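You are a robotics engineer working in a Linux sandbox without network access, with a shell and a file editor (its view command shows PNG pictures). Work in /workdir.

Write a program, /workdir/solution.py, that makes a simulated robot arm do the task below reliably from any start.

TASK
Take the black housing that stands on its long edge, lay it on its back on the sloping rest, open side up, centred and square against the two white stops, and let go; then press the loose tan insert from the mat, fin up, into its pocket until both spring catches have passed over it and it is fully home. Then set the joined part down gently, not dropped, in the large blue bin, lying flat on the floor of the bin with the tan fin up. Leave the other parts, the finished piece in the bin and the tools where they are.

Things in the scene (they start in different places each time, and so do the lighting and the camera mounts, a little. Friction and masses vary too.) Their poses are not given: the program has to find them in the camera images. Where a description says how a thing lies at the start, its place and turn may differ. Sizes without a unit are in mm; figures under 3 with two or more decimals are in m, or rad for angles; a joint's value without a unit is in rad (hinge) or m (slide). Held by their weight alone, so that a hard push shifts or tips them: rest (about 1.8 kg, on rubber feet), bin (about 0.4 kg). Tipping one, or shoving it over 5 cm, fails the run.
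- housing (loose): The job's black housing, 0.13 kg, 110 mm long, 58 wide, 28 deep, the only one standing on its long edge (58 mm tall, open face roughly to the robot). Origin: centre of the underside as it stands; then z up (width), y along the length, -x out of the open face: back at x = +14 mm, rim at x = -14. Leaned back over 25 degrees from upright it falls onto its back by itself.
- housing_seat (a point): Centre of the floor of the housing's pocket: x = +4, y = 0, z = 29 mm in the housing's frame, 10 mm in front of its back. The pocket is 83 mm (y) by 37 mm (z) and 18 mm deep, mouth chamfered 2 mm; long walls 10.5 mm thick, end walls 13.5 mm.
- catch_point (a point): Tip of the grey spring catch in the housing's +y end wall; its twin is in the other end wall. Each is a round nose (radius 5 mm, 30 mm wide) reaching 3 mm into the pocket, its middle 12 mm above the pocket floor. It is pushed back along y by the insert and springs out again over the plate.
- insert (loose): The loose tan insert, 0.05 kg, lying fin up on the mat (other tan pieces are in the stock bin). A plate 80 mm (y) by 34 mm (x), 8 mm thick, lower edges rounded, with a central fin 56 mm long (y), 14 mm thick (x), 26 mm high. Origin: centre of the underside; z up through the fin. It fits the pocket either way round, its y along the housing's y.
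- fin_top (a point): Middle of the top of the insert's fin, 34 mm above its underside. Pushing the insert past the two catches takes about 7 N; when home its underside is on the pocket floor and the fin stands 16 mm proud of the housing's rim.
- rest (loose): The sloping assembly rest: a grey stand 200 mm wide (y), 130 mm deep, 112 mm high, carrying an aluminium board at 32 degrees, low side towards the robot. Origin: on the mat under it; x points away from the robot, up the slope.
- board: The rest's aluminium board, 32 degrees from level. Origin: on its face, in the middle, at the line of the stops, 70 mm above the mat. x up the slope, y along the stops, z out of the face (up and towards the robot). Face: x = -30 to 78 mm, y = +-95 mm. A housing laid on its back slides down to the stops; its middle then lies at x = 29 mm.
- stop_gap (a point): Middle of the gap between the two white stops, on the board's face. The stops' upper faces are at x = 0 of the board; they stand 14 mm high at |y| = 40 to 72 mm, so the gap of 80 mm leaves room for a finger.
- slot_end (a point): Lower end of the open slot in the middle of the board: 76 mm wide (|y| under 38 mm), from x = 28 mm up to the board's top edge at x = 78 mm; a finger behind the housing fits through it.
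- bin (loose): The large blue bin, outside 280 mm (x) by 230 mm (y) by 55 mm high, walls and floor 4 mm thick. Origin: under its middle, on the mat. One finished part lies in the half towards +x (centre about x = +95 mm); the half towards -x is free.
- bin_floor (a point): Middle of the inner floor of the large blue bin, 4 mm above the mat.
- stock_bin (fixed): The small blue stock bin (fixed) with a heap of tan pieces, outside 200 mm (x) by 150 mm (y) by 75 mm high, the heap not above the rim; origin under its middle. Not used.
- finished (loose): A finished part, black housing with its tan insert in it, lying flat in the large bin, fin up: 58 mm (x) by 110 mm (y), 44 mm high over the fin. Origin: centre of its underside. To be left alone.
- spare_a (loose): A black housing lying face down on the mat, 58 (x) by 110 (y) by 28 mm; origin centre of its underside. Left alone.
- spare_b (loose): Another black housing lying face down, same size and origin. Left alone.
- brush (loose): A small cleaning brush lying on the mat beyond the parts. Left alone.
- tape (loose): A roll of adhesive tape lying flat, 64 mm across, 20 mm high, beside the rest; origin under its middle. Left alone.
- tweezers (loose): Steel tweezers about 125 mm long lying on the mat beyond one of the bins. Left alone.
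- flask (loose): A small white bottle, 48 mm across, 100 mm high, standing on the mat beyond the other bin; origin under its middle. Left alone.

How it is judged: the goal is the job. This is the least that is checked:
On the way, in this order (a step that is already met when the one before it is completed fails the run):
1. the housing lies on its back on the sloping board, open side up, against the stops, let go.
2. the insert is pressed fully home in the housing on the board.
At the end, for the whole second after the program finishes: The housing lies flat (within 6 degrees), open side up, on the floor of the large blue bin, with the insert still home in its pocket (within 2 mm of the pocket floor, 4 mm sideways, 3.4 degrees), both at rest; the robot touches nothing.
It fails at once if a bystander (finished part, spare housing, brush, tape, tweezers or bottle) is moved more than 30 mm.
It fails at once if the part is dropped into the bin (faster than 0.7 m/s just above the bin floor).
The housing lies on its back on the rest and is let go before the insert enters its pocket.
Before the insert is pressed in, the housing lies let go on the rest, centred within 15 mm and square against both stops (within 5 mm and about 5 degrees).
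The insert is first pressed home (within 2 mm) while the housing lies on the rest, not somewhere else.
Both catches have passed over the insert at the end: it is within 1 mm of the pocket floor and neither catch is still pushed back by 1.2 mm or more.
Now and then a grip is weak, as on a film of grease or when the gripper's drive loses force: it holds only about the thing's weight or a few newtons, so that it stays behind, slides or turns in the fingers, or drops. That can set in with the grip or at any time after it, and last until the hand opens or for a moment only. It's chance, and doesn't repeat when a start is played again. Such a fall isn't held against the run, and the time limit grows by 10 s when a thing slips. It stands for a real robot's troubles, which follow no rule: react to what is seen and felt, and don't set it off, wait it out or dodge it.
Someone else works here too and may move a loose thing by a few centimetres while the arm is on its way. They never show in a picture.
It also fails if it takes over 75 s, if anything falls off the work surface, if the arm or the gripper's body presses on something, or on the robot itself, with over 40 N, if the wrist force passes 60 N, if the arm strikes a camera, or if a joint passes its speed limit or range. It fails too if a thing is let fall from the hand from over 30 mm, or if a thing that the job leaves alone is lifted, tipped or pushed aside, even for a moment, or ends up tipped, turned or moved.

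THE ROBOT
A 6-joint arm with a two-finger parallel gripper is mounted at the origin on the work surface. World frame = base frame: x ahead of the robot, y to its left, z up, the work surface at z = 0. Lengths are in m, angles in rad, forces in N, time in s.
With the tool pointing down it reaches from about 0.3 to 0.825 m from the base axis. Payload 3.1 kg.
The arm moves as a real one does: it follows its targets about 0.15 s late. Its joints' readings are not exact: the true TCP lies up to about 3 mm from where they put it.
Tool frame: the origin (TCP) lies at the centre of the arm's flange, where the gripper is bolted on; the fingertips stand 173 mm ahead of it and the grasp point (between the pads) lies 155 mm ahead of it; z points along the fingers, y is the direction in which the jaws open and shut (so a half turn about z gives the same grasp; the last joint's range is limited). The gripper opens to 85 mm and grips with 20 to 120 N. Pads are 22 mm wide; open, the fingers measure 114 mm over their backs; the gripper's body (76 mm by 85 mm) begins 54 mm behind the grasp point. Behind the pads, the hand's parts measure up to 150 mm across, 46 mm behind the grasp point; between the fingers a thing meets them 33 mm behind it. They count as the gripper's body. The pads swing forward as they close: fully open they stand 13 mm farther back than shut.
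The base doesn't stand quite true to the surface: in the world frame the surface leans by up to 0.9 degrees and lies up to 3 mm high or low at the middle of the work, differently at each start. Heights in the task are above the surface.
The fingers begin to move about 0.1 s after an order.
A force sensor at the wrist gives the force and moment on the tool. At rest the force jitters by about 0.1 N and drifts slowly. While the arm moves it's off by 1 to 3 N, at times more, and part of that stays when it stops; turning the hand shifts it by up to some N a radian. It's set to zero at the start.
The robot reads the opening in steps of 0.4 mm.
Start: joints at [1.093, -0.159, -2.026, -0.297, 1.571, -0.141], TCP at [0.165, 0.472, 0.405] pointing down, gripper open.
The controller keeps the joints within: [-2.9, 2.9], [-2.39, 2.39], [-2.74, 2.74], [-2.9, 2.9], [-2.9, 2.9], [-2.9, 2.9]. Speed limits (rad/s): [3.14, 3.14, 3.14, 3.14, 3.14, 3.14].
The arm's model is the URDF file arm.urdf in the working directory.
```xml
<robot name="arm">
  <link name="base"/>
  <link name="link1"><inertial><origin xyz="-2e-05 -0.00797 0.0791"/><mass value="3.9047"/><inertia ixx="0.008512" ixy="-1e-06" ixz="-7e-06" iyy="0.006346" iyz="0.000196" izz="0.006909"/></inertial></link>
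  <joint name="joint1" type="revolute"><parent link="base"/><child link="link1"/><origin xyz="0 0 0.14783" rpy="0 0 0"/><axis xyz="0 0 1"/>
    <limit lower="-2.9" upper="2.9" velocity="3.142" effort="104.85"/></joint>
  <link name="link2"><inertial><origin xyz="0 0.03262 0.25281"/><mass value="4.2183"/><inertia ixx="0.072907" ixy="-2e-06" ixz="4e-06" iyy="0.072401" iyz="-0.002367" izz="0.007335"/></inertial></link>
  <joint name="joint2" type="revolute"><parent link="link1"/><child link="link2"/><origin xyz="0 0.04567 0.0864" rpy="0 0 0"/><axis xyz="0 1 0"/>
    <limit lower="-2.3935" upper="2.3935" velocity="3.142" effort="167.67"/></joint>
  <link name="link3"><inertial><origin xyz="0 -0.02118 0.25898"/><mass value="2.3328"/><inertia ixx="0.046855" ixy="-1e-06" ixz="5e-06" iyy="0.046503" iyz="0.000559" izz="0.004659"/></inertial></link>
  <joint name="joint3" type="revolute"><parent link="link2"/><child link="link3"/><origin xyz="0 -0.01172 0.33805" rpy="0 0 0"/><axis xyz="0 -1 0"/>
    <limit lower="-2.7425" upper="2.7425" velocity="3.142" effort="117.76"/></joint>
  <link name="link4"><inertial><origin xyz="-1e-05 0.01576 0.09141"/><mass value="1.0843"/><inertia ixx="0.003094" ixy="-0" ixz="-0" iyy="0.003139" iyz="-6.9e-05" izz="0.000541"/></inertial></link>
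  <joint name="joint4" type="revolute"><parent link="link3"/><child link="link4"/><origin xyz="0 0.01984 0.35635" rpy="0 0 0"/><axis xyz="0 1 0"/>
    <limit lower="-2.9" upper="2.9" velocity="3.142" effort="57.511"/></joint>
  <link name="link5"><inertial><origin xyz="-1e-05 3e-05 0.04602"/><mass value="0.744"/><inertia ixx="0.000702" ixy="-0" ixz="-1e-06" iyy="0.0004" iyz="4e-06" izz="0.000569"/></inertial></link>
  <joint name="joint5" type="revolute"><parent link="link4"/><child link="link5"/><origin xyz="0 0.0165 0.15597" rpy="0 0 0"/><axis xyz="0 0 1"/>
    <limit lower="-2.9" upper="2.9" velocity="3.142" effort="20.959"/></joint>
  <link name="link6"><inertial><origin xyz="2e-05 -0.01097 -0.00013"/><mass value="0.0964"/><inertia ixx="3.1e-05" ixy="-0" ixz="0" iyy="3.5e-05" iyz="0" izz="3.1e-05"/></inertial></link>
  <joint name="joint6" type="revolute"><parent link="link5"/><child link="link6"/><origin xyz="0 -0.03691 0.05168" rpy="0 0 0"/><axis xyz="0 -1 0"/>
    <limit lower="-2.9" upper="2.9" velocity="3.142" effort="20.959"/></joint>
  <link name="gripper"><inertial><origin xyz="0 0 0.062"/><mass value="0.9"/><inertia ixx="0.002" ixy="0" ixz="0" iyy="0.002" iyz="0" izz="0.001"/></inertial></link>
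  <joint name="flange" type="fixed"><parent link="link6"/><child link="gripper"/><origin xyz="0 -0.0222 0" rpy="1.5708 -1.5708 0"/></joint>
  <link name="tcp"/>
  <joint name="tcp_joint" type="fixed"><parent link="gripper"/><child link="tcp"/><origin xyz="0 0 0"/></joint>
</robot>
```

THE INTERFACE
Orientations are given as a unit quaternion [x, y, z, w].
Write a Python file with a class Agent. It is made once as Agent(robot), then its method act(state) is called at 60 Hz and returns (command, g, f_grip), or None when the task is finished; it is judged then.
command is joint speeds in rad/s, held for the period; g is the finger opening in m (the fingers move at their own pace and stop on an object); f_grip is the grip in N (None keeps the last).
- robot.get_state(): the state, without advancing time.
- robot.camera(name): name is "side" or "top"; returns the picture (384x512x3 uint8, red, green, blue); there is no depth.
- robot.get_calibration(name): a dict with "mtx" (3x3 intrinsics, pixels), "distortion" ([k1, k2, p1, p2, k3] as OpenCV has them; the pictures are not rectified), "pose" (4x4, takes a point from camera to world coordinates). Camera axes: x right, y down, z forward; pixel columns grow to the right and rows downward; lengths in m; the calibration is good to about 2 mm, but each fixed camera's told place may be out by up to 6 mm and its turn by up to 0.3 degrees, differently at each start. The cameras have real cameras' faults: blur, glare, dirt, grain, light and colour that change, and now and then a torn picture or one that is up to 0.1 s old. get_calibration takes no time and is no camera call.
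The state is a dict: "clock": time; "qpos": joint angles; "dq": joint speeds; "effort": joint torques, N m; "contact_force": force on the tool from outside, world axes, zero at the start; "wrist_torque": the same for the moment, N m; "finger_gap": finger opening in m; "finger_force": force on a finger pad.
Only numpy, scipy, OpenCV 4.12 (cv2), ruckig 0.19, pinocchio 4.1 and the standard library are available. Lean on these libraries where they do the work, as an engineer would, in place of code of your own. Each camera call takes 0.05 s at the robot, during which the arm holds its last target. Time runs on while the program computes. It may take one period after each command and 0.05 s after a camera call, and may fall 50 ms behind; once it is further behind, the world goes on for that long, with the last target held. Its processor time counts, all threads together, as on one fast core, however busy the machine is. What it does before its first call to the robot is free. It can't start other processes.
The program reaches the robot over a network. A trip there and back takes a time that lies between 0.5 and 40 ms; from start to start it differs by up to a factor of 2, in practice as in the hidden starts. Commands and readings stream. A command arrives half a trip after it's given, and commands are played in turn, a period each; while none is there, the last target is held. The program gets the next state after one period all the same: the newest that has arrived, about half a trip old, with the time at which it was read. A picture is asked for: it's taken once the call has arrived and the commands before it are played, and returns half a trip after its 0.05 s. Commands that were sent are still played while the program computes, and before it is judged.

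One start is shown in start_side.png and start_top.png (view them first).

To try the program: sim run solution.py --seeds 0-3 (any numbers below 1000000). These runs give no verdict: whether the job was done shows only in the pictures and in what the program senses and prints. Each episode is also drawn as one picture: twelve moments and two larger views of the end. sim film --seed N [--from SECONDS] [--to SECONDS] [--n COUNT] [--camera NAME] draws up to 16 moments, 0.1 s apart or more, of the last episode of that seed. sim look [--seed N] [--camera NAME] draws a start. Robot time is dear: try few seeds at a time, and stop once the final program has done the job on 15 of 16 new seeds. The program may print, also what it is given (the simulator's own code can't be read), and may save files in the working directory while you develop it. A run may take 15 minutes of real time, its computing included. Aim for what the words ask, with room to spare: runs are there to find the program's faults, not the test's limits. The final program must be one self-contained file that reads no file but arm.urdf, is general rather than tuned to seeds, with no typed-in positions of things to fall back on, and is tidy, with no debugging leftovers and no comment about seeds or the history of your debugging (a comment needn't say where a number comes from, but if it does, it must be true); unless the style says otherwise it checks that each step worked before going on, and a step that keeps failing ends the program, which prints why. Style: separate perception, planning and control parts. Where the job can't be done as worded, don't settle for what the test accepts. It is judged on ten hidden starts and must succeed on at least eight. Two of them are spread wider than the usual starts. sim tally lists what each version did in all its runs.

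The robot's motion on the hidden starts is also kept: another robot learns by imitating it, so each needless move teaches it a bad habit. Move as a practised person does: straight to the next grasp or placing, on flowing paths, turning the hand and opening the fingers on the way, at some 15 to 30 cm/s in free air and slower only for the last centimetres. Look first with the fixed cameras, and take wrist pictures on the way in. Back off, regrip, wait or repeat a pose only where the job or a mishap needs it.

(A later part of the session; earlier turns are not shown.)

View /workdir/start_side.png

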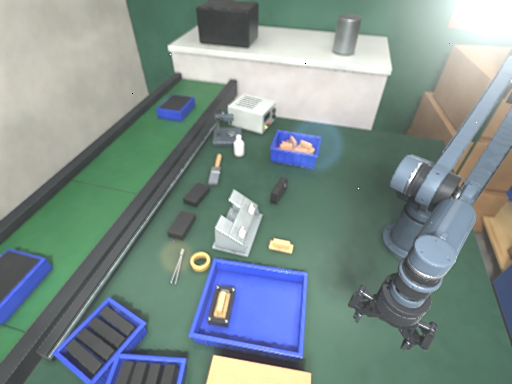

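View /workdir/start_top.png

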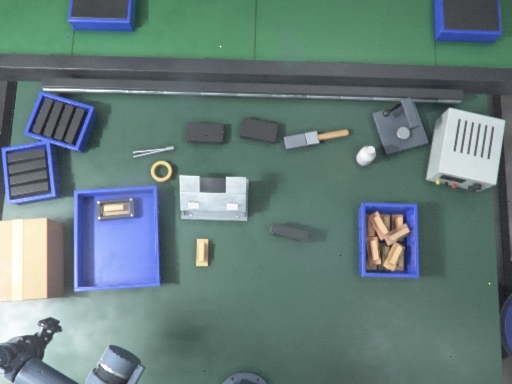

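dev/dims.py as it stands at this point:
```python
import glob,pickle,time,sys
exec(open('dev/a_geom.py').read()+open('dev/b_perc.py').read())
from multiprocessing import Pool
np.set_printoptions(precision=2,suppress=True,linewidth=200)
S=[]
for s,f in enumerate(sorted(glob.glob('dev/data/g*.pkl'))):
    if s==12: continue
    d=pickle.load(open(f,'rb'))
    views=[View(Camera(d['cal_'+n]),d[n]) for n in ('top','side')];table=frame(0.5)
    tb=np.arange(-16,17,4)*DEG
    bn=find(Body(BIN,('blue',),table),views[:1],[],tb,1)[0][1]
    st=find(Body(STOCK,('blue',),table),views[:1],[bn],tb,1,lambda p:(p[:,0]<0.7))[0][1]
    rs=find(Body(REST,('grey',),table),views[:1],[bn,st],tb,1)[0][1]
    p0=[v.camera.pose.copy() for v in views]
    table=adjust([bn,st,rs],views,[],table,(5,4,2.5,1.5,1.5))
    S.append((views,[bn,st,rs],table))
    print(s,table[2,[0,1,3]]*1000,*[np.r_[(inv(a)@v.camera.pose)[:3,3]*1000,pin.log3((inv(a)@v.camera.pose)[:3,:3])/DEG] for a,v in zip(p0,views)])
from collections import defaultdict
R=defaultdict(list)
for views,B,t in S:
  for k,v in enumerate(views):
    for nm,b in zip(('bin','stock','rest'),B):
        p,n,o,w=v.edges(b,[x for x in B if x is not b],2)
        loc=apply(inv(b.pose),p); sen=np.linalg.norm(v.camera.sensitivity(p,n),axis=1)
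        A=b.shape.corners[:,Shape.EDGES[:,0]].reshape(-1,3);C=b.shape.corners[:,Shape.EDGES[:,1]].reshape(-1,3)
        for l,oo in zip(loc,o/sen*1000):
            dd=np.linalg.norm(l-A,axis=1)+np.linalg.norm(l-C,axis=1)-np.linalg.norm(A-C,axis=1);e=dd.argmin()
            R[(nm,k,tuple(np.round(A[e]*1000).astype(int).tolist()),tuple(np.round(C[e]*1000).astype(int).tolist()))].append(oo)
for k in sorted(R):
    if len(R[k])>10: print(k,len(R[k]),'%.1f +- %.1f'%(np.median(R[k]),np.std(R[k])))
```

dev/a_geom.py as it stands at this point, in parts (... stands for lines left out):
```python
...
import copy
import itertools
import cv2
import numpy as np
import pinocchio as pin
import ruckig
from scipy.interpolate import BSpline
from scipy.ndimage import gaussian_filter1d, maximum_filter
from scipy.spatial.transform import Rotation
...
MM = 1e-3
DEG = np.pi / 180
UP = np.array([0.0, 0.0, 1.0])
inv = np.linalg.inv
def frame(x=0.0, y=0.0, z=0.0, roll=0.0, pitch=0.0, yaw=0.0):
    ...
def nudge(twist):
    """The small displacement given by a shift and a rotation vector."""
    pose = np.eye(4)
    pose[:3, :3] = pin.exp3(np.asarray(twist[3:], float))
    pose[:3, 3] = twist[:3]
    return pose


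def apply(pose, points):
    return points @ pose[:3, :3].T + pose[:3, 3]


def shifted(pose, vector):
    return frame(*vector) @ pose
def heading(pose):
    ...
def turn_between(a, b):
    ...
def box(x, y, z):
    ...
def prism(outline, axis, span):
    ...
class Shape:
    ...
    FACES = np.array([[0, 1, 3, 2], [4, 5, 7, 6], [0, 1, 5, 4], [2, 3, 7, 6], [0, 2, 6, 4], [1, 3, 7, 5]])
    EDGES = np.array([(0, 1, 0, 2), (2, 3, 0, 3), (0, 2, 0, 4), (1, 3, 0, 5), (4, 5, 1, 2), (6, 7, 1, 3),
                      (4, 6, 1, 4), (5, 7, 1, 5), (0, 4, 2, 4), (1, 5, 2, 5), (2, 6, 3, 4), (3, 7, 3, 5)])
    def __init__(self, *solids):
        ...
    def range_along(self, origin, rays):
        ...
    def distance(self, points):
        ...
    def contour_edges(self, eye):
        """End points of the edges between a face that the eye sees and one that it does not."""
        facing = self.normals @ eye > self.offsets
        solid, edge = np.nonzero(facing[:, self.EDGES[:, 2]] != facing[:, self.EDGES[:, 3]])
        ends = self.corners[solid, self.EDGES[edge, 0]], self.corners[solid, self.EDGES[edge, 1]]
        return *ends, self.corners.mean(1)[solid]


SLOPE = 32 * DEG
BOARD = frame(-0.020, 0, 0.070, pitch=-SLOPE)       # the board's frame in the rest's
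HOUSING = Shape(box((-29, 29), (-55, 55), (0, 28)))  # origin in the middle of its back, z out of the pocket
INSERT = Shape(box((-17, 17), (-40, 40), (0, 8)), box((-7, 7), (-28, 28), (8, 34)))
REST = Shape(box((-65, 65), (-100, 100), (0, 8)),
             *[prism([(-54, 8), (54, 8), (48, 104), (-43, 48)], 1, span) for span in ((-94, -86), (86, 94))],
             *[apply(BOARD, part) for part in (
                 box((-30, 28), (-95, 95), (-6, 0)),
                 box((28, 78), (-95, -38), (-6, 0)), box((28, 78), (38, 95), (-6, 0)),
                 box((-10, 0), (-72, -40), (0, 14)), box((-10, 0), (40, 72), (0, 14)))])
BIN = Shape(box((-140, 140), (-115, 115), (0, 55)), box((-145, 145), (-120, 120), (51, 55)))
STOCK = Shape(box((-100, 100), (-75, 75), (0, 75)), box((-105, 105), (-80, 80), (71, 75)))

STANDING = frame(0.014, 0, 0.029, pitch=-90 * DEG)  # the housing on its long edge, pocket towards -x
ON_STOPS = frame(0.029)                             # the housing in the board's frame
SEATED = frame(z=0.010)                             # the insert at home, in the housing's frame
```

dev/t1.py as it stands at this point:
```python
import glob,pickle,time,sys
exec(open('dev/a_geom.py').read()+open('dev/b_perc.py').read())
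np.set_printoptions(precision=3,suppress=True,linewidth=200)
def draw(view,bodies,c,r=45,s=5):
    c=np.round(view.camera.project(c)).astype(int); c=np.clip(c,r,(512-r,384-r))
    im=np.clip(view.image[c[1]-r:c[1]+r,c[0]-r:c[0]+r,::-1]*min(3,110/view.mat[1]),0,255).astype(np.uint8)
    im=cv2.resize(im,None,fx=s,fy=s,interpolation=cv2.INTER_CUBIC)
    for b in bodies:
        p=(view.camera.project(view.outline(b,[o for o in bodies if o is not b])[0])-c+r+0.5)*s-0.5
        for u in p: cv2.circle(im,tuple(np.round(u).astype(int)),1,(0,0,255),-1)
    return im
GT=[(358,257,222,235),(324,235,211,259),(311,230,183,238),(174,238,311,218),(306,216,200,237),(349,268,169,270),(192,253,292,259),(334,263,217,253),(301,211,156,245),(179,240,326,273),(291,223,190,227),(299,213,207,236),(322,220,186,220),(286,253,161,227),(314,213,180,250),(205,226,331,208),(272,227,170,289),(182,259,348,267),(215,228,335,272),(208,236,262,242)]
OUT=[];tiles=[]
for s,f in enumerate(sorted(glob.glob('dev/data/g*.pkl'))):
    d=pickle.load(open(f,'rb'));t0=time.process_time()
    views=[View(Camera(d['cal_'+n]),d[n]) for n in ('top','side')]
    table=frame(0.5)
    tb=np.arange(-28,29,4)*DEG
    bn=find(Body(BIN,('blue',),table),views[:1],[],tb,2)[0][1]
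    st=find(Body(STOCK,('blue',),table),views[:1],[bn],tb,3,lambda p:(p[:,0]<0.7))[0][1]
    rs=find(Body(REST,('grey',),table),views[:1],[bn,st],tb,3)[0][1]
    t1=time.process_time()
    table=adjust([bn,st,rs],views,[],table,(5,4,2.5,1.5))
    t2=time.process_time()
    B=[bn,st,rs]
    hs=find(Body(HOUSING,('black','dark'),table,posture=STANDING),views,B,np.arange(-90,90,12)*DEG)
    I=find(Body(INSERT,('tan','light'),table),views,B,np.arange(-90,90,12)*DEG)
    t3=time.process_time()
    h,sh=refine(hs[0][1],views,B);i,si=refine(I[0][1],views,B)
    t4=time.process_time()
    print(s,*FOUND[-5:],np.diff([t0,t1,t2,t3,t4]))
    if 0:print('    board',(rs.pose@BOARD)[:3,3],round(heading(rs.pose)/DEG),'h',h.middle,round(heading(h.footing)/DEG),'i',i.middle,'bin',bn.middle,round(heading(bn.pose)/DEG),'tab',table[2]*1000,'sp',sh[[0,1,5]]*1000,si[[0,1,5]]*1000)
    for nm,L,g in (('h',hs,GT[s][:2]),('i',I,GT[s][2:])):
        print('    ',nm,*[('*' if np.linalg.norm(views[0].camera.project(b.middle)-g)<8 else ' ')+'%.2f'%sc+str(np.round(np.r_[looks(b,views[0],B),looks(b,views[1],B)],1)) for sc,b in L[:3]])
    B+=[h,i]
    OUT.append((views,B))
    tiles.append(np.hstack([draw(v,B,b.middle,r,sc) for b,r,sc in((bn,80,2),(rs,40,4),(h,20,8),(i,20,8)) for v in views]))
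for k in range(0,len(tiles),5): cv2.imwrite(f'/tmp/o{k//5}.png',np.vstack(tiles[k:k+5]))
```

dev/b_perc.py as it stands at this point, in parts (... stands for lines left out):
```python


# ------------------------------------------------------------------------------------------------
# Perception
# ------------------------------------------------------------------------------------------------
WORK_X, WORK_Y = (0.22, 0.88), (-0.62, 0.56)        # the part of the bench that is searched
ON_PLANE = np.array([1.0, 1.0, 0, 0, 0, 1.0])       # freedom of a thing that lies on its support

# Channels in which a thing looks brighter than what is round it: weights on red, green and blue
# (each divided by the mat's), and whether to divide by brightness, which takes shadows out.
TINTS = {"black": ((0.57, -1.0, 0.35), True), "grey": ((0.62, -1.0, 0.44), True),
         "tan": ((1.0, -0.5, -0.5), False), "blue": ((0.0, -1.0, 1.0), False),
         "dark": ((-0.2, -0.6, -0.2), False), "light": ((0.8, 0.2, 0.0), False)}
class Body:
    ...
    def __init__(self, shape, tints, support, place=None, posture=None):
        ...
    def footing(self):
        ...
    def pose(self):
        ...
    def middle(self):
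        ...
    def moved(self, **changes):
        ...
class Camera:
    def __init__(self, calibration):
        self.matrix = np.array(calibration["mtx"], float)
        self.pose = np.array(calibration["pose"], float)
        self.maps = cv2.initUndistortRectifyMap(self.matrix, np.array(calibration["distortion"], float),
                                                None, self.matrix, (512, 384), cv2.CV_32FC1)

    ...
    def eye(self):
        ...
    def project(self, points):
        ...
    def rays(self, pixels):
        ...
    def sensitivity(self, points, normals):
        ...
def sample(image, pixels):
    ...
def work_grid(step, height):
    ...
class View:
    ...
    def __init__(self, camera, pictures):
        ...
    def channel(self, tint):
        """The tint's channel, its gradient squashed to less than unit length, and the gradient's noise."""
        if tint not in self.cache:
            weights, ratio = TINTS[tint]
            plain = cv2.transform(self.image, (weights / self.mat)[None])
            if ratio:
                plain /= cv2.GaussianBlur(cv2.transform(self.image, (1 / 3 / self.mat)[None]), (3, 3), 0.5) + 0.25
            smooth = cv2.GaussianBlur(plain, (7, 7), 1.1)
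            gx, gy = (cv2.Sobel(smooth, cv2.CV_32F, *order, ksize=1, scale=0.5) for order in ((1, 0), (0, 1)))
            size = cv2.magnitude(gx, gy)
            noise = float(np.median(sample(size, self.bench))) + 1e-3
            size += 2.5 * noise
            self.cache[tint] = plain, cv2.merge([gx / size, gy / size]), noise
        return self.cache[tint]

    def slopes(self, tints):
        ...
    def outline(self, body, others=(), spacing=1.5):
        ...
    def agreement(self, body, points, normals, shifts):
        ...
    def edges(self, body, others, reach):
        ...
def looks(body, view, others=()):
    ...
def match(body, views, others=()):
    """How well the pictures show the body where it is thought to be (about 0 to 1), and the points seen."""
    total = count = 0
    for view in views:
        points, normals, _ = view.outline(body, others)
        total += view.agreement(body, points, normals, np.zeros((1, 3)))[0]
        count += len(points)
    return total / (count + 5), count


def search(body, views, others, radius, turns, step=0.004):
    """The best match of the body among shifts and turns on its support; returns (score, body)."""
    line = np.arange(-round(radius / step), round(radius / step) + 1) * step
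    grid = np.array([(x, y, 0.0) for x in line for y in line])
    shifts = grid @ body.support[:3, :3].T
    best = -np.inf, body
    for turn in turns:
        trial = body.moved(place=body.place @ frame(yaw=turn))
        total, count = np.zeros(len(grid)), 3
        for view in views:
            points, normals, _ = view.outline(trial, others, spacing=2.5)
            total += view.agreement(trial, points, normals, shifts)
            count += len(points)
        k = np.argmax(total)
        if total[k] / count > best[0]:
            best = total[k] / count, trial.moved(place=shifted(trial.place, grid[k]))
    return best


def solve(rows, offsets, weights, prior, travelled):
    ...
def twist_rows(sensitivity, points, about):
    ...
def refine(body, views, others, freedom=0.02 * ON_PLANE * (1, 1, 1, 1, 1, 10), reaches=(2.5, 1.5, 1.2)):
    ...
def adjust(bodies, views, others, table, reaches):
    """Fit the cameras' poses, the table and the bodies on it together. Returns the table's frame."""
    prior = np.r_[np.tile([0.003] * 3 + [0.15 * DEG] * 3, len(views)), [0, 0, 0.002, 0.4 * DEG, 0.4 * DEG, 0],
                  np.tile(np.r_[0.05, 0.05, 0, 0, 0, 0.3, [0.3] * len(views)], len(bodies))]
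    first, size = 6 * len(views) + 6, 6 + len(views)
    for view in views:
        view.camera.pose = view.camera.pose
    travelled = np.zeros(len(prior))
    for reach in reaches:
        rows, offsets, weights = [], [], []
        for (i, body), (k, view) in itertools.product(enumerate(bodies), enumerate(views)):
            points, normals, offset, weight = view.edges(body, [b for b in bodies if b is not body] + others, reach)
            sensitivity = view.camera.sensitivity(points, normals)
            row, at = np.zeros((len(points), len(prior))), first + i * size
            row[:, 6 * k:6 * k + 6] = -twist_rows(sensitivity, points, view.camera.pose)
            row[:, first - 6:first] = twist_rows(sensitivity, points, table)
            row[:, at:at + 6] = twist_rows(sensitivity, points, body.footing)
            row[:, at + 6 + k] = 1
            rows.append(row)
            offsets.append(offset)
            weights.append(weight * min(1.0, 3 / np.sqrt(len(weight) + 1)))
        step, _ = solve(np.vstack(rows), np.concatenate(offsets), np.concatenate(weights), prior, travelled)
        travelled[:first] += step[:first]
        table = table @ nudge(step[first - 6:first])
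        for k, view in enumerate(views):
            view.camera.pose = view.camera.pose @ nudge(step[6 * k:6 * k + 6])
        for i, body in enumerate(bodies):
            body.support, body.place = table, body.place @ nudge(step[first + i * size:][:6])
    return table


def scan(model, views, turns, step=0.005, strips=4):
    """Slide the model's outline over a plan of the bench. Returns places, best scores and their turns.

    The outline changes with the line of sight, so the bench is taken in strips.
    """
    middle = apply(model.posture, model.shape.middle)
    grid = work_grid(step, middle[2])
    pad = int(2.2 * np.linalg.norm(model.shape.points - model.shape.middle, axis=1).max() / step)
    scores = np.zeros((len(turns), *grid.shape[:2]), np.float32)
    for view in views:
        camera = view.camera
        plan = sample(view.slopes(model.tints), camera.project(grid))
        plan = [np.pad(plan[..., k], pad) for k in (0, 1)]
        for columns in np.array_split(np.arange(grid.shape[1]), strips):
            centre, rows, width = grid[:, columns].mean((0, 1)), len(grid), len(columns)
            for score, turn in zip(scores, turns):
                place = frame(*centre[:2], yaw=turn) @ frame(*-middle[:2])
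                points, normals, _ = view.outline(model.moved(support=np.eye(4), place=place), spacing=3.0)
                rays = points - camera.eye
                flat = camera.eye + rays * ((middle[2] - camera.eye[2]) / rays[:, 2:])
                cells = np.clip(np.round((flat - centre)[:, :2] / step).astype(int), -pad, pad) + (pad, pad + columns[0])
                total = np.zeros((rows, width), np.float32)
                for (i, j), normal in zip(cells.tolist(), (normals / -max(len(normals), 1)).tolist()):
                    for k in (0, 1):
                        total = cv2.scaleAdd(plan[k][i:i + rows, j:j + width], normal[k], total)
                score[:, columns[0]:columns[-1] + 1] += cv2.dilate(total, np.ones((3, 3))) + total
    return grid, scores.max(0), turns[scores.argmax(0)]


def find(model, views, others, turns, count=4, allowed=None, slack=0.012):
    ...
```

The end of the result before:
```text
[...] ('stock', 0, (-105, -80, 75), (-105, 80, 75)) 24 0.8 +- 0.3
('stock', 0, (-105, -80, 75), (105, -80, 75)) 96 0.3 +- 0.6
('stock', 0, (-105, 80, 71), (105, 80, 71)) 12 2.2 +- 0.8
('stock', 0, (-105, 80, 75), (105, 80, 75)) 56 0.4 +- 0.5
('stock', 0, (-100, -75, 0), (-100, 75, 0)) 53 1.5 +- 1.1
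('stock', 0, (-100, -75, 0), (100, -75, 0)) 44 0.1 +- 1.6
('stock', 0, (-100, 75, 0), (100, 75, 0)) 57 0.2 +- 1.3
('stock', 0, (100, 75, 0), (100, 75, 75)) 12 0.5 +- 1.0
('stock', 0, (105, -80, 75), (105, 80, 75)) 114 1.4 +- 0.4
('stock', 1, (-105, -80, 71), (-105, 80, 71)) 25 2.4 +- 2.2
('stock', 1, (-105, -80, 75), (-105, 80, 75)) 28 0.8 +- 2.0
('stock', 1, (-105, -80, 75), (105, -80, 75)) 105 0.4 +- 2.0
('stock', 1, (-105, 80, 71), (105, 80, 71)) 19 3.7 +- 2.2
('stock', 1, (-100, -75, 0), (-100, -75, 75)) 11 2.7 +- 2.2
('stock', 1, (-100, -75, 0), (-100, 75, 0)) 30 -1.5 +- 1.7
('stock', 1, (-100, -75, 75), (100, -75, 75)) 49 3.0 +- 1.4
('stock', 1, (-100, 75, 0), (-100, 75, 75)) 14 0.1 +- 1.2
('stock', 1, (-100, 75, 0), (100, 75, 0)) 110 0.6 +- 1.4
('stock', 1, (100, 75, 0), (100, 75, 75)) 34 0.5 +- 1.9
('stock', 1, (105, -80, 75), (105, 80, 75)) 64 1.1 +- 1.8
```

```bash
cd /workdir; cat > dev/ca.py <<'E'
import cv2,glob,pickle,numpy as np
D=[pickle.load(open(f,'rb')) for f in sorted(glob.glob('dev/data/g*.pkl'))]
for n,pts in (('top',[(465,140),(400,125)]),('side',[(225,28),(440,200),(340,40)])):
  for x,y in pts:
    out=[]
    for d in D:
        im=np.mean(d[n],0).astype(np.float32)[y-22:y+22,x-22:x+22]
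        r=[]
        for c in (0,2):
            try: r+=list(cv2.findTransformECC(im[...,1].copy(),im[...,c].copy(),np.eye(2,3,dtype=np.float32),cv2.MOTION_TRANSLATION,(3,50,1e-5),None,3)[1][:,2])
            except: r+=[np.nan]*2
        out.append(r)
    print(n,x,y,np.nanmedian(out,0).round(2),np.nanstd(out,0).round(2))
E
python dev/ca.py
python - <<'E'
s=open('dev/a_geom.py').read()
s=s.replace("(51, 55)","(47, 55)").replace("(71, 75)","(67, 75)").replace("((-94, -86), (86, 94))","((-95, -87), (87, 95))")
open('dev/a_geom.py','w').write(s)
E
OMP_NUM_THREADS=1 python dev/dims.py | head -52
```

```text
top 465 140 [-0.16 -0.05 -0.05  0.01] [0.04 0.13 0.02 0.05]
top 400 125 [-0.16  0.02 -0.08 -0.02] [0.05 0.06 0.05 0.05]
side 225 28 [-0.03  0.02  0.03  0.1 ] [1.67 2.09 0.21 0.26]
side 440 200 [ 0.03  0.02 -0.11 -0.  ] [0.09 0.08 0.1  0.08]
side 340 40 [-0.04 -0.01  0.01  0.06] [0.18 0.74 0.1  0.18]
0 [-6.08  8.59  2.  ] [ 0.33 -1.39  3.12  0.02  0.18  0.03] [ 1.79  1.77  0.5  -0.14 -0.04  0.07]
1 [-3.26 13.12  1.74] [ 0.63  1.52  3.72 -0.15  0.06 -0.12] [-0.98  0.26 -0.34  0.07 -0.01  0.14]
2 [ 2.32 12.64  2.18] [-0.71 -0.38  4.82 -0.03 -0.06 -0.03] [ 1.34 -0.02  0.37  0.13  0.08  0.04]
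3 [0.06 1.13 0.67] [ 0.16 -2.04  4.09  0.06  0.07  0.22] [ 2.55 -1.12 -2.1   0.06 -0.08 -0.1 ]
4 [-6.89  0.29  1.48] [ 0.25 -0.36  2.95  0.05 -0.05 -0.15] [0.83 0.63 0.05 0.01 0.14 0.12]
5 [ 7.41 -3.34  0.94] [-1.19 -0.69  2.92  0.02 -0.01  0.14] [ 1.4  -1.09  0.31 -0.02 -0.03 -0.11]
6 [3.11 6.51 2.92] [ 0.24  1.12  3.38 -0.09 -0.02 -0.08] [-0.7   2.43  1.88 -0.03  0.02  0.05]
7 [7.99 3.42 0.8 ] [-1.23  0.65  0.76 -0.06 -0.05 -0.23] [-0.24 -0.22  1.61 -0.03  0.18  0.13]
8 [-2.67  0.89  2.92] [-1.66 -0.74  2.82  0.04 -0.11  0.17] [ 1.41  2.08  3.62 -0.04 -0.08 -0.09]
9 [-6.21  2.25  0.76] [-1.26  1.92  4.43 -0.12 -0.04 -0.24] [-0.66 -3.23 -0.89  0.12  0.08  0.2 ]
10 [-5.84  7.52  1.72] [-1.2   0.38  4.05 -0.06 -0.03 -0.15] [ 0.42 -0.87  0.69  0.07  0.07  0.16]
11 [ 8.72 -6.12  2.36] [-0.25  0.25  1.57 -0.07 -0.1  -0.23] [ 0.13  2.57  2.67 -0.12  0.18  0.16]
13 [-0.24  2.72  1.45] [ 0.46  1.25  3.66 -0.13  0.09  0.  ] [-0.79 -0.25 -0.56 -0.01 -0.09  0.04]
14 [ 9.19 -1.6   1.77] [ 0.5  -1.33  3.38  0.02  0.05 -0.  ] [ 1.64  1.26 -0.14 -0.09  0.08 -0.01]
15 [ 4.47 12.43  1.26] [-0.15  0.69  2.02 -0.04  0.03  0.02] [-0.31  0.38  0.66  0.04 -0.   -0.06]
16 [10.08  1.54  2.08] [ 0.39 -1.33  2.19  0.05 -0.09 -0.18] [ 1.6   2.49  1.32 -0.03  0.26  0.09]
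17 [ 9.68 10.12  3.12] [ 1.57 -1.15  4.33  0.04  0.14 -0.06] [ 1.38  3.44  0.53 -0.14  0.14  0.  ]
18 [14.12  4.91  2.53] [-1.03  0.32  4.46 -0.09 -0.08 -0.01] [ 0.59  0.24  1.56  0.03  0.07 -0.03]
19 [13.33 19.08  2.1 ] [ 0.99 -0.3   1.33  0.    0.04  0.16] [ 0.17  3.33  1.5   0.02 -0.02 -0.2 ]
('bin', 0, (-145, -120, 47), (-145, 120, 47)) 99 0.7 +- 0.6
('bin', 0, (-145, -120, 47), (145, -120, 47)) 12 1.9 +- 0.6
('bin', 0, (-145, -120, 55), (-145, 120, 55)) 72 0.9 +- 0.3
('bin', 0, (-145, -120, 55), (145, -120, 55)) 71 -0.3 +- 0.6
('bin', 0, (-145, 120, 47), (145, 120, 47)) 25 1.2 +- 0.5
('bin', 0, (-145, 120, 55), (145, 120, 55)) 123 -0.6 +- 0.6
('bin', 0, (-140, -115, 0), (-140, 115, 0)) 29 1.9 +- 0.8
('bin', 0, (-140, -115, 0), (140, -115, 0)) 117 -1.2 +- 0.8
('bin', 0, (-140, 115, 0), (140, 115, 0)) 69 -0.3 +- 0.8
('bin', 0, (140, -115, 0), (140, -115, 55)) 12 1.6 +- 0.6
('bin', 0, (145, -120, 55), (145, 120, 55)) 163 1.3 +- 0.5
('bin', 1, (-145, -120, 47), (-145, 120, 47)) 29 2.3 +- 0.5
('bin', 1, (-145, -120, 55), (-145, 120, 55)) 95 0.9 +- 1.0
('bin', 1, (-145, -120, 55), (145, -120, 55)) 160 0.7 +- 1.8
('bin', 1, (-145, 120, 47), (145, 120, 47)) 19 1.5 +- 2.5
('bin', 1, (-140, -115, 0), (-140, 115, 0)) 12 0.6 +- 2.7
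('bin', 1, (-140, -115, 55), (140, -115, 55)) 42 2.7 +- 2.1
('bin', 1, (-140, 115, 0), (140, 115, 0)) 168 0.6 +- 1.9
('bin', 1, (140, 115, 0), (140, 115, 55)) 19 0.5 +- 1.5
('bin', 1, (145, -120, 55), (145, 120, 55)) 120 1.3 +- 1.9
('rest', 0, (-65, -100, 0), (-65, 100, 0)) 133 -0.6 +- 0.6
('rest', 0, (-65, -100, 0), (65, -100, 0)) 22 0.9 +- 0.9
('rest', 0, (-65, -100, 8), (65, -100, 8)) 54 0.6 +- 1.0
('rest', 0, (-65, 100, 8), (65, 100, 8)) 57 -0.1 +- 1.1
('rest', 0, (-45, -95, 54), (4, -95, 85)) 22 0.8 +- 0.7
('rest', 0, (-45, 95, 54), (4, 95, 85)) 33 0.3 +- 0.7
('rest', 0, (-43, -95, 48), (48, -95, 104)) 45 1.2 +- 0.7
('rest', 0, (-43, 95, 48), (48, 95, 104)) 62 1.1 +- 0.6
('rest', 0, (4, -95, 85), (46, -95, 111)) 25 0.6 +- 0.9
('rest', 0, (4, 95, 85), (46, 95, 111)) 34 0.1 +- 0.6
('rest', 0, (7, 38, 80), (49, 38, 106)) 15 1.2 +- 1.3
('rest', 0, (48, -95, 104), (48, -87, 104)) 19 0.9 +- 0.9
('rest', 0, (48, 87, 104), (48, 95, 104)) 19 0.6 +- 0.8
```

```bash
cd /workdir; python - <<'E'
s=open('dev/b_perc.py').read()
s=s.replace('''        self.pose = np.array(calibration["pose"], float)
''','''        self.pose = self.told = np.array(calibration["pose"], float)
''')
s=s.replace('''    for view in views:
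        view.camera.pose = view.camera.pose
    travelled = np.zeros(len(prior))
''','''    travelled = np.zeros(len(prior))
    travelled[:first] = np.concatenate([twist_of(inv(v.camera.told) @ v.camera.pose) for v in views]
                                       + [twist_of(inv(LEVEL) @ table)])
''')
s=s.replace('ON_PLANE =','LEVEL = frame(np.mean(WORK_X))                      # the table if the base stood true\nON_PLANE =')
s=s.replace('''                points, normals, _ = view.outline(model.moved(support=np.eye(4), place=place), spacing=3.0)
''','''                points, normals, _ = view.outline(model.moved(support=np.eye(4), place=place), spacing=3.0)
                stride = len(points) // 40 + 1
                points, normals = points[::stride], normals[::stride]
''').replace("strips=4","strips=3")
a=s.index('def find(')
s=s[:a]+'''def collides(body, others):
    """Whether the body would reach well into one of the others."""
    probes = body.shape.middle + np.array([0.0, 0.4, 0.8])[:, None, None] * (body.shape.points - body.shape.middle)
    probes = apply(body.pose, probes.reshape(-1, 3))
    return any(other.shape.distance(apply(inv(other.pose), probes)).min() < -0.001 for other in others)


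def find(model, views, others, turns, count, accept=lambda body: True, enough=0.75):
    """Search the bench for a body like the model. Returns the best score and its body."""
    grid, scores, best_turns = scan(model, views, turns)
    peaks = (scores == maximum_filter(scores, 9)) & (np.hypot(grid[..., 0], grid[..., 1]) < REACH)
    order = np.argsort(-scores[peaks])[:8 * count]
    middle = apply(model.posture, model.shape.middle)
    trials = (model.moved(place=frame(x, y, yaw=yaw) @ frame(*-middle[:2]))
              for (x, y, _), yaw in zip(apply(inv(model.support), grid[peaks][order]), best_turns[peaks][order]))
    best = 0.0, None
    FOUND.append([])
    for trial in itertools.islice((t for t in trials if not collides(t, others)), count):
        _, body = search(trial, views, others, 0.012, (turns[1] - turns[0]) * np.array([-0.6, 0, 0.6]), 0.003)
        body, _ = refine(body, views, others, reaches=(1.5,))
        score, _ = match(body, views, others)
        FOUND[-1].append(round(float(score),2)*(1 if accept(body) else -1))
        if score > best[0] and accept(body):
            best = score, body
        if best[0] > enough:
            break
    return best


def seems_black(body, views, others):
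    ratios = [looks(body, view, others) for view in views]
    return (all(b < 1.3 * r + 0.1 for r, _, b in ratios) and min(g for _, g, _ in ratios) < 1.1
            and max(r / g for r, g, _ in ratios) > 1.06)


def seems_tan(body, views, others):
    ratios = [looks(body, view, others) for view in views]
    return max(r / b for r, _, b in ratios) > 1.12 and max(r for r, _, _ in ratios) > 1.15


def seems_upright(body, views, others):
    """Whether a standing housing explains the pictures better than one that lies flat."""
    flat, _ = search(body.moved(posture=np.eye(4)), views, others, 0.028, (-5 * DEG, 0, 5 * DEG))
    return flat < match(body, views, others)[0] + 0.03
FOUND=[]
'''
s=s.replace('LEVEL =','REACH = 0.86\nLEVEL =')
open('dev/b_perc.py','w').write(s)
s=open('dev/a_geom.py').read()
s=s.replace('def apply(','''def twist_of(pose):
    return np.r_[pose[:3, 3], pin.log3(pose[:3, :3])]


def apply(''').replace("box((-145, 145), (-120, 120)","box((-145.5, 145.5), (-119.5, 119.5)")
open('dev/a_geom.py','w').write(s)
s=open('dev/t1.py').read()
a=s.index('    table=frame');b=s.index("    B+=[h,i]")
s=s[:a]+'''    table=LEVEL
    tb=np.arange(-28,29,4)*DEG
    bn=find(Body(BIN,('blue',),table),views[:1],[],tb,2,enough=0.6)[1]
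    st=find(Body(STOCK,('blue',),table),views[:1],[bn],tb,3,enough=0.6)[1]
    table=adjust([bn,st],views,[],table,(5,3))
    rs=find(Body(REST,('grey','light'),table),views,[bn,st],tb,3,enough=0.55)[1]
    t1=time.process_time()
    table=adjust([bn,st,rs],views,[],table,(2.5,1.5))
    t2=time.process_time()
    B=[bn,st,rs]
    h=find(Body(HOUSING,('black','dark'),table,posture=STANDING),views,B,np.arange(-90,90,12)*DEG,5,lambda b:seems_black(b,views,B) and seems_upright(b,views,B))[1]
    i=find(Body(INSERT,('tan','light'),table),views,B,np.arange(-90,90,12)*DEG,5,lambda b:seems_tan(b,views,B))[1]
    t3=time.process_time()
    if h is None: h=i
    h,sh=refine(h,views,B);i,si=refine(i,views,B)
    print(s,[bool(np.linalg.norm(views[0].camera.project(b.middle)-g)<8) for b,g in((h,GT[s][:2]),(i,GT[s][2:]))],*FOUND[-5:],np.diff([t0,t1,t2,t3]))
'''+s[b:]
open('dev/t1.py','w').write(s)
E
OMP_NUM_THREADS=1 python dev/t1.py
```

View /tmp/o2.png

```text
0 [True, True] [0.94] [0.93] [0.82] [0.39, -0.41, -0.34, -0.28, -0.26] [0.85] [0.76  0.063 0.797]
1 [True, True] [0.94] [0.93] [0.76] [0.43, -0.26, 0.3, -0.42, -0.36] [0.85] [0.762 0.064 0.762]
2 [True, True] [0.87] [0.85] [0.75] [0.59, -0.38, -0.34, -0.25, 0.17] [0.83] [0.717 0.058 0.75 ]
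3 [True, True] [0.95] [0.92] [0.81] [0.53, -0.35, -0.37, -0.32, -0.35] [0.81] [0.789 0.072 0.76 ]
4 [True, True] [0.94] [0.93] [0.63] [0.52, -0.34, -0.3, 0.25, -0.29] [0.79] [0.959 0.068 0.977]
5 [True, True] [0.93] [0.89] [0.77] [0.5, -0.39, -0.33, -0.29, 0.28] [0.84] [0.999 0.069 0.918]
6 [True, True] [0.93] [0.91] [0.76] [0.54, -0.42, 0.28, 0.24, -0.29] [0.82] [0.951 0.064 0.872]
7 [True, True] [0.95] [0.94] [0.8] [0.51, 0.27, -0.33, -0.36, -0.23] [0.8] [0.852 0.07  0.865]
8 [True, True] [0.86] [0.77] [0.71] [0.37, 0.27, -0.16, -0.23, -0.28] [0.82] [0.99  0.073 0.979]
9 [True, True] [0.74] [0.8] [0.72] [0.46, -0.36, -0.25, -0.25, -0.19] [0.77] [0.995 0.066 0.926]
10 [True, True] [0.93] [0.92] [0.78] [0.52, -0.38, -0.34, 0.28, 0.28] [0.85] [0.817 0.07  0.936]
11 [True, True] [0.92] [0.88] [0.65] [0.38, -0.4, -0.35, 0.3, 0.23] [0.78] [1.099 0.072 1.079]
12 [False, True] [0.87] [0.86] [0.42, 0.15, 0.17] [-0.33, -0.25, -0.25, 0.22, 0.21] [0.77] [1.163 0.074 1.126]
13 [True, True] [0.85] [0.79] [0.7] [0.48, -0.3, -0.27, -0.2, -0.13] [0.8] [1.1   0.072 0.95 ]
14 [True, True] [0.92] [0.9] [0.66] [0.43, -0.31, 0.21, 0.18, -0.21] [0.85] [1.082 0.072 1.038]
15 [True, True] [0.93] [0.91] [0.56] [0.51, -0.32, -0.27, 0.26, -0.29] [0.8] [0.871 0.064 0.778]
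16 [True, True] [0.87] [0.82] [0.62] [0.33, -0.32, -0.29, 0.25, -0.26] [0.62, 0.46, 0.46, -0.54, 0.37] [0.853 0.063 0.986]
17 [True, True] [0.95] [0.94] [0.79] [0.49, -0.33, 0.26, 0.26, -0.35] [0.8] [0.97  0.067 0.93 ]
18 [True, True] [0.93] [0.91] [0.76] [0.55, -0.44, -0.3, -0.32, -0.36] [0.81] [0.949 0.066 0.897]
19 [True, True] [0.94] [0.93] [0.67] [0.41, -0.38, -0.39, -0.33, 0.27] [0.68, 0.52, -0.6, 0.49, -0.42] [0.994 0.062 1.025]
```

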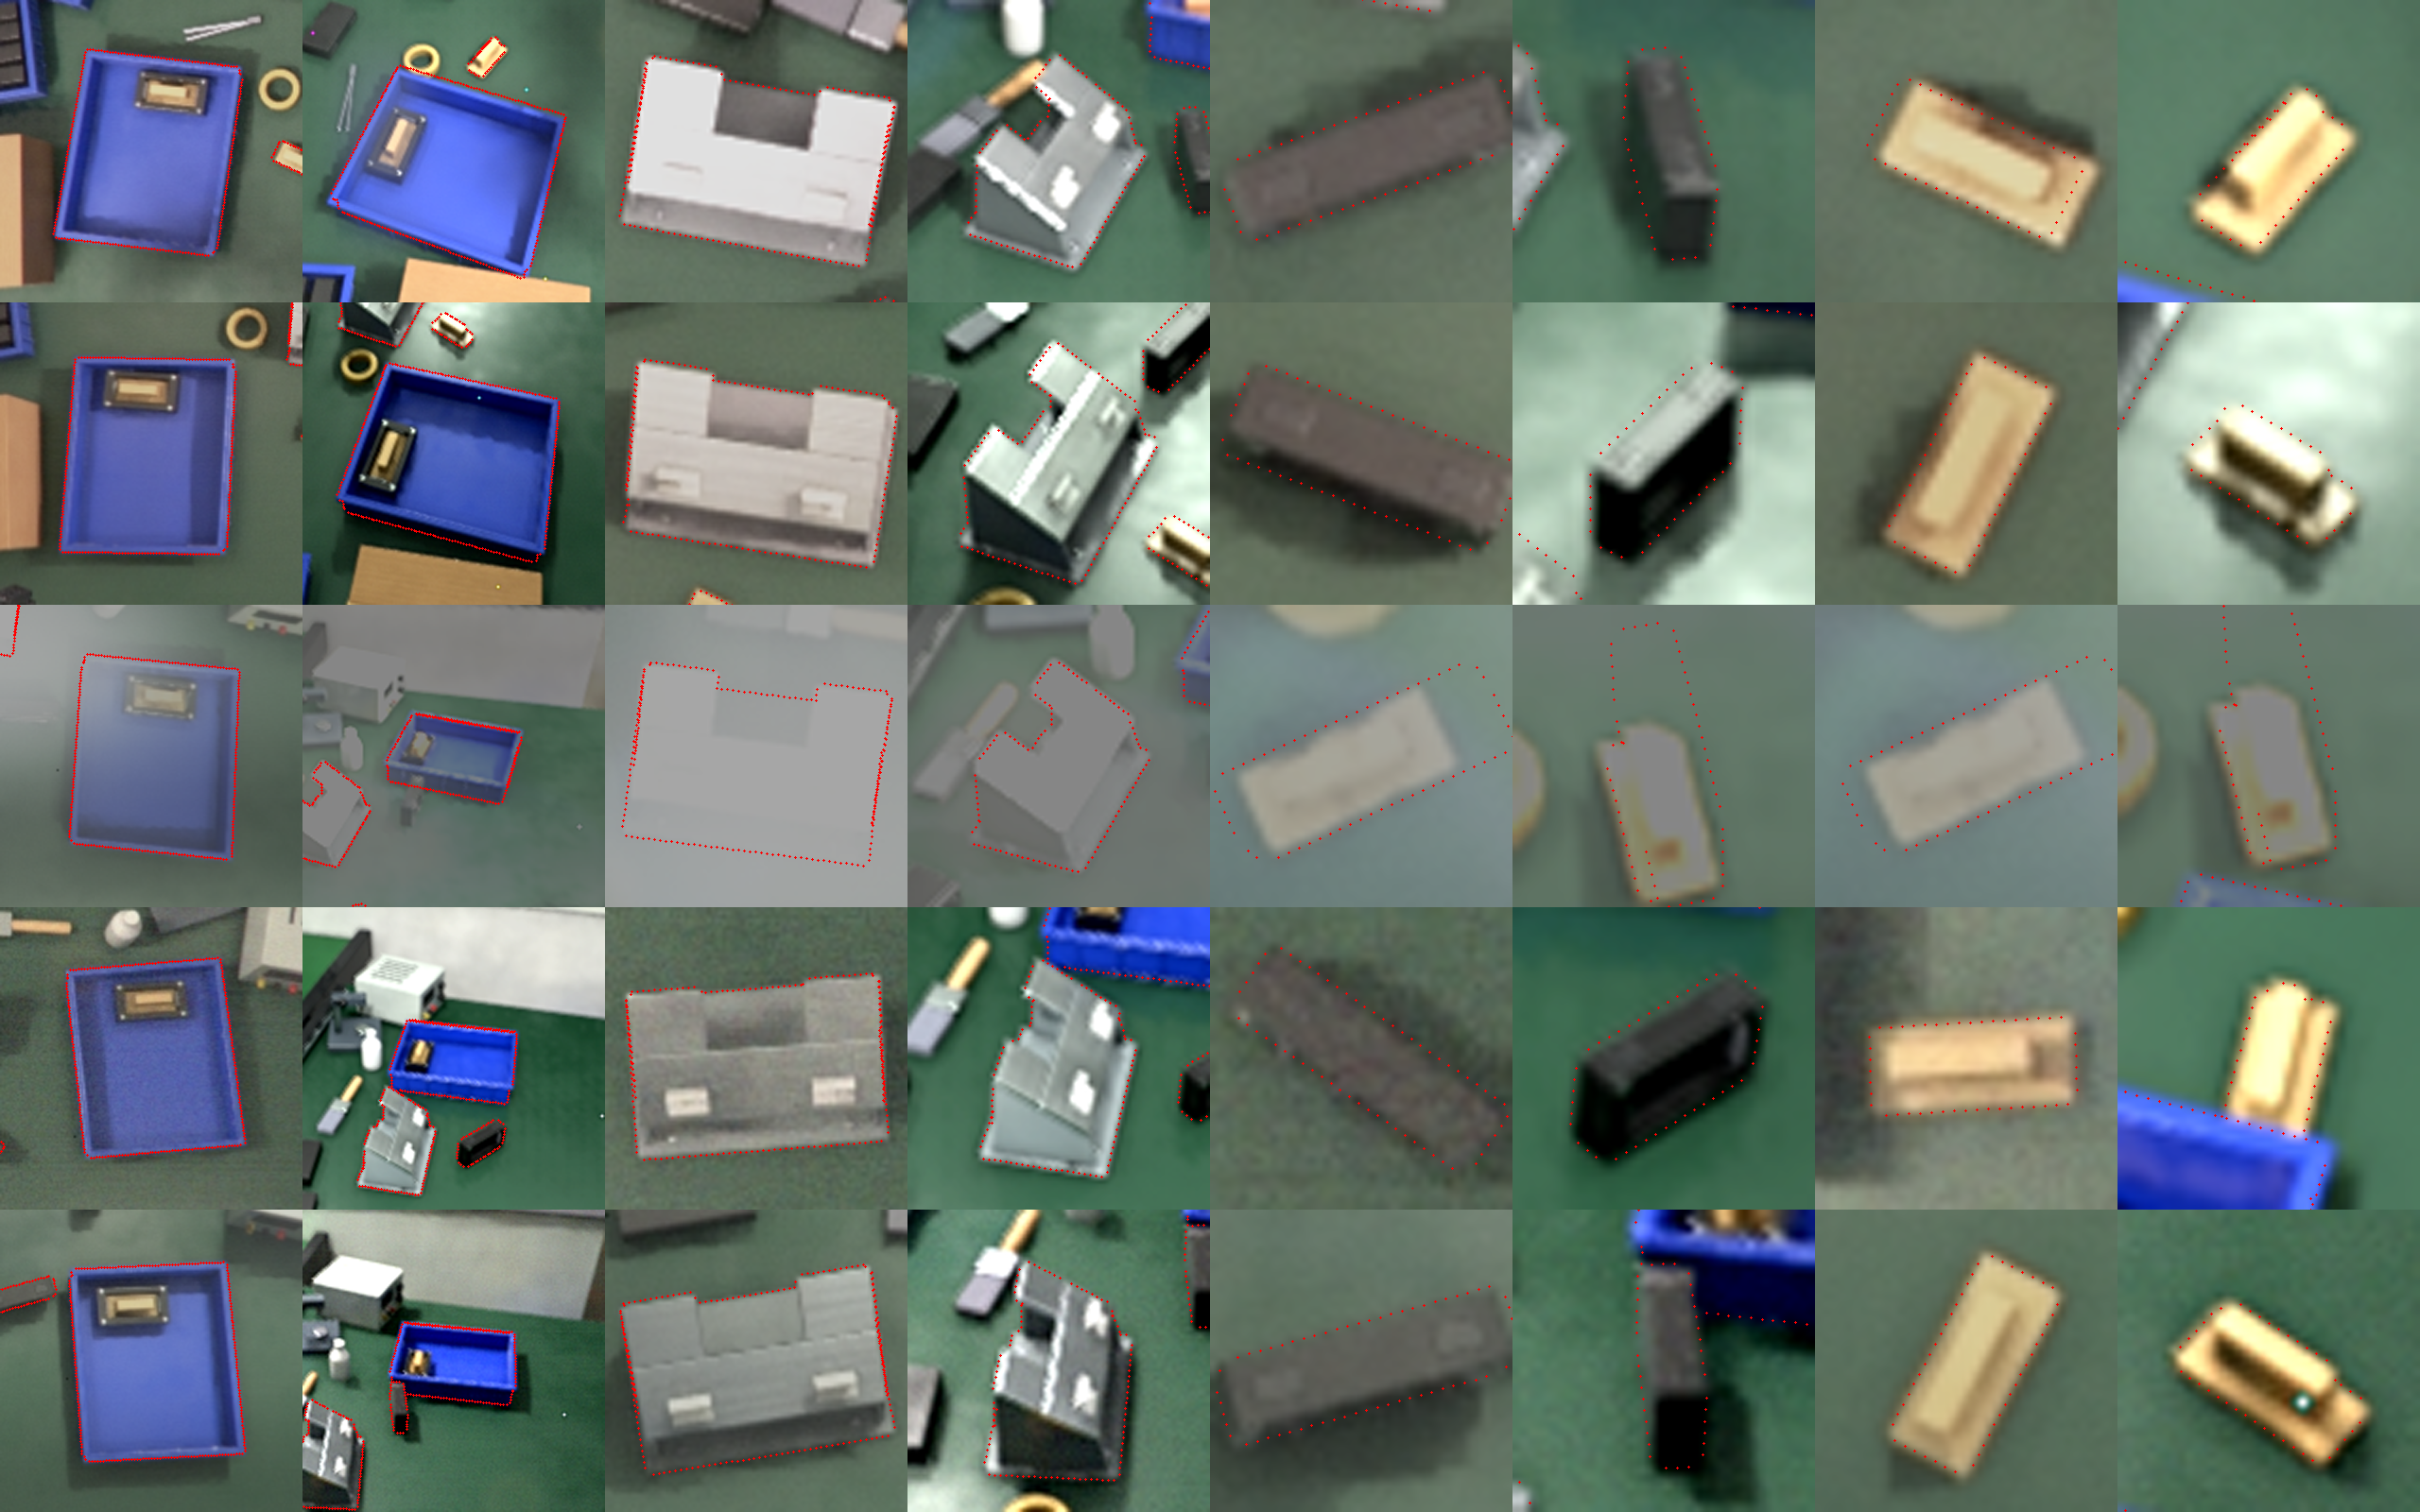

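```bash
cd /workdir; python - <<'E'
s=open('dev/b_perc.py').read()
s=s.replace('''            noise = float(np.median(sample(size, self.bench))) + 1e-3
            size += 2.5 * noise
''','''            noise = float(np.median(sample(size, self.bench))) + 1e-4
            size += 3 * cv2.blur(np.minimum(size, 1.5 * noise), (25, 25)) + 0.1 * noise
''')
open('dev/b_perc.py','w').write(s)
s=open('dev/t1.py').read()
s=s.replace("    B+=[h,i]","""    TINTS['lin']=((0.5,-1,0.3),False);TINTS['lin2']=((0.35,-1,0.2),False);TINTS['tan2']=((1,-0.6,0),False)
    if s==12: h=refine(search(Body(HOUSING,('black','dark'),table,place=inv(table)@frame(0.525,-0.21),posture=STANDING),views,B,0.03,np.arange(-20,20,4)*DEG)[1],views,B)[0]
    print('   H',*[np.array([match(h.moved(tints=(t,)),[v],B)[0] for t in ('black','lin','lin2','dark')]).round(2) for v in views],'  I',*[np.round((refine(i.moved(tints=(t,)),[v],B)[0].middle-i.middle)[:2]*1000,1) for v in views for t in ('tan','light','tan2')])
    B+=[h,i]""")
open('dev/t2.py','w').write(s)
E
OMP_NUM_THREADS=1 python dev/t2.py
```

```text
0 [True, True] [0.93] [0.92] [0.82] [0.4, -0.39, -0.35, -0.29, -0.27] [0.84] [0.803 0.068 0.738]
   H [ 0.74  0.65  0.25 -0.12] [0.19 0.18 0.18 0.22]   I [-0.1 -0.1] [-0.3 -0.1] [-0.2 -0.1] [0.2 0.2] [0.2 0. ] [0.2 0.1]
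1 [True, True] [0.93] [0.92] [0.76] [0.43, -0.27, 0.31, -0.43, 0.34] [0.85] [0.792 0.072 0.8  ]
   H [0.77 0.72 0.56 0.06] [0.02 0.48 0.48 0.43]   I [ 0.3 -0.7] [ 0.2 -0.5] [ 0.3 -0.6] [-0.8  1.7] [-0.5  1.9] [-0.6  1.9]
2 [True, True] [0.83] [0.8] [0.73] [0.55, -0.34, -0.33, -0.23, 0.16] [0.81] [0.779 0.066 0.718]
   H [0.52 0.48 0.44 0.19] [0.72 0.76 0.69 0.37]   I [-0.3 -0.7] [-0.3 -0.3] [-0.3 -0.4] [0.3 1.3] [0.  0.8] [0.1 0.9]
3 [True, True] [0.94] [0.92] [0.81] [0.52, -0.35, -0.37, -0.36, -0.32] [0.79] [0.756 0.074 0.823]
   H [ 0.67  0.54  0.09 -0.15] [0.58 0.6  0.58 0.32]   I [-0.1 -0.1] [-0.4 -0.2] [-0.2 -0.2] [0.1 0.3] [ 0.3 -0.2] [ 0.3 -0. ]
4 [True, True] [0.94] [0.92] [0.63] [0.5, 0.25, -0.32, -0.3, 0.24] [0.75] [0.961 0.065 1.021]
   H [ 0.74  0.7   0.46 -0.  ] [0.39 0.41 0.46 0.35]   I [ 0.3 -0.2] [ 0.  -0.2] [ 0.1 -0.2] [-0.5  0.7] [-0.2  1.2] [-0.4  1. ]
5 [True, True] [0.92] [0.88] [0.75] [0.48, -0.38, -0.33, -0.29, 0.27] [0.82] [1.11  0.076 0.947]
   H [ 0.68  0.54  0.1  -0.32] [0.63 0.52 0.41 0.06]   I [ 2.2 -0.9] [ 2.  -0.9] [ 2.1 -0.9] [-1.2  0.8] [-1.5  0.7] [-1.3  0.8]
6 [True, True] [0.92] [0.89] [0.77] [0.54, 0.28, 0.24, -0.41, -0.3] [0.81] [1.147 0.072 1.046]
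   H [ 0.75  0.67  0.48 -0.1 ] [0.61 0.63 0.47 0.15]   I [0.3 0.6] [0.  0.2] [0.1 0.3] [-1.2 -3.8] [-1.1 -5.4] [-1.  -4.6]
7 [True, True] [0.94] [0.93] [0.8] [0.51, 0.27, -0.35, -0.36, 0.24] [0.79] [1.052 0.065 1.074]
   H [ 0.78  0.73  0.44 -0.06] [0.43 0.49 0.45 0.17]   I [-0.3  0.1] [-0.6  0.1] [-0.5  0.1] [ 3.9 -2. ] [ 3.8 -2.4] [ 3.6 -2.3]
8 [True, True] [0.81] [0.71] [0.7] [0.33, 0.25, -0.16, -0.22, -0.26] [0.79] [1.061 0.072 0.891]
   H [ 0.43  0.38  0.25 -0.08] [0.42 0.47 0.38 0.13]   I [-0.4 -0.4] [-0.8 -0.2] [-0.7 -0.3] [0.3 0.3] [0.4 0.2] [0.4 0.1]
9 [True, True] [0.68] [0.74] [0.7] [0.43, -0.33, -0.23, -0.23, -0.17] [0.74, 0.5, 0.53, 0.35, 0.27] [0.996 0.07  1.104]
   H [0.4  0.34 0.24 0.1 ] [0.48 0.64 0.74 0.6 ]   I [0.5 0.4] [-0.1  0. ] [0.2 0.1] [-0.5 -0.7] [-0.6 -0.9] [-0.5 -0.8]
10 [True, True] [0.91] [0.91] [0.78] [0.51, -0.37, -0.34, 0.27, 0.27] [0.84] [1.155 0.063 1.019]
   H [ 0.72  0.66  0.42 -0.15] [0.48 0.55 0.54 0.35]   I [-2.  -5.6] [-2.1 -5.5] [-2.  -5.5] [-0.7  0.8] [-1.2  0.7] [-0.9  0.8]
11 [True, True] [0.91] [0.86] [0.64] [0.37, -0.39, -0.34, 0.3, 0.23] [0.75, -0.59, 0.43, 0.36, -0.26] [1.065 0.066 1.09 ]
   H [0.63 0.61 0.56 0.35] [-0.03  0.54  0.46  0.33]   I [ 0.2 -0.1] [-0.1 -0.1] [-0.  -0.2] [-0.2  0.1] [-0.3 -0.5] [-0.2 -0.4]
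12 [True, True] [0.86] [0.84] [0.53, 0.18, 0.2] [-0.26, -0.33, -0.26, 0.25, -0.16] [0.75] [1.255 0.073 1.108]
   H [ 0.4   0.38  0.09 -0.15] [0.26 0.27 0.21 0.03]   I [-0.1  0.1] [-0.4  0.1] [-0.3  0.1] [ 0.3 -0.1] [ 0.4 -0.2] [0.4 0. ]
13 [True, True] [0.81] [0.74] [0.67] [0.45, -0.28, -0.25, -0.18, 0.13] [0.77] [1.141 0.068 0.983]
   H [ 0.49  0.4   0.27 -0.11] [0.55 0.72 0.74 0.49]   I [ 0.5 -0.1] [0.5 0.1] [ 0.5 -0. ] [-0.9  0.2] [-1.1  0.3] [-1.   0.2]
14 [True, True] [0.91] [0.89] [0.64] [0.41, -0.32, 0.21, -0.18, -0.2] [0.84] [1.054 0.062 0.998]
   H [0.59 0.49 0.25 0.04] [ 0.41  0.42  0.29 -0.01]   I [ 0.2 -0.1] [-0.1 -0.1] [ 0.  -0.1] [-0.2  0.2] [-0.3 -0.1] [-0.2  0. ]
15 [True, True] [0.91] [0.89] [0.55, 0.17, 0.2] [0.48, -0.32, -0.27, 0.26, -0.3] [0.77] [1.178 0.073 1.093]
   H [0.68 0.6  0.29 0.04] [0.34 0.64 0.63 0.54]   I [0.2 0.1] [ 0.1 -0.2] [ 0.1 -0.1] [-0.5 -0.2] [-0.4 -0.8] [-0.4 -0.8]
16 [True, True] [0.83] [0.77] [0.61] [0.31, -0.3, -0.26, -0.26, 0.23] [0.59, 0.43, 0.43, -0.51, 0.35] [1.045 0.069 1.13 ]
   H [ 0.55  0.46  0.28 -0.14] [0.09 0.58 0.6  0.5 ]   I [-0.1 -0.1] [ 0.8 -0.6] [ 0.  -0.1] [0.1 0.3] [-0.9 -1.4] [-0.8 -1.2]
17 [True, True] [0.94] [0.93] [0.79] [0.47, 0.27, -0.32, -0.34, 0.27] [0.78] [0.742 0.072 1.072]
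   H [0.73 0.73 0.61 0.34] [0.19 0.36 0.46 0.47]   I [-0.1  0.3] [-0.6  0.2] [-0.3  0.1] [ 0.8 -2.3] [ 0.6 -2.3] [ 0.6 -2.2]
18 [True, True] [0.92] [0.9] [0.77] [0.54, -0.43, -0.3, -0.32, -0.36] [0.79] [1.111 0.077 1.07 ]
   H [0.72 0.66 0.56 0.21] [0.47 0.5  0.49 0.3 ]   I [0.3 0.2] [ 0.2 -0.1] [ 0.3 -0.1] [-0.4 -0.2] [-0.7 -0.7] [-0.4 -0.4]
19 [True, True] [0.93] [0.92] [0.68] [0.41, -0.4, -0.39, -0.35, 0.32] [0.67, 0.51, -0.59, 0.48, -0.41] [1.119 0.07  1.129]
   H [ 0.76  0.67  0.34 -0.04] [0.1  0.56 0.59 0.42]   I [0.1 0.1] [-0.1  0.1] [-0.   0.1] [-8.6 -4.3] [ 7.2 -6.5] [ 7.6 -5.1]
```

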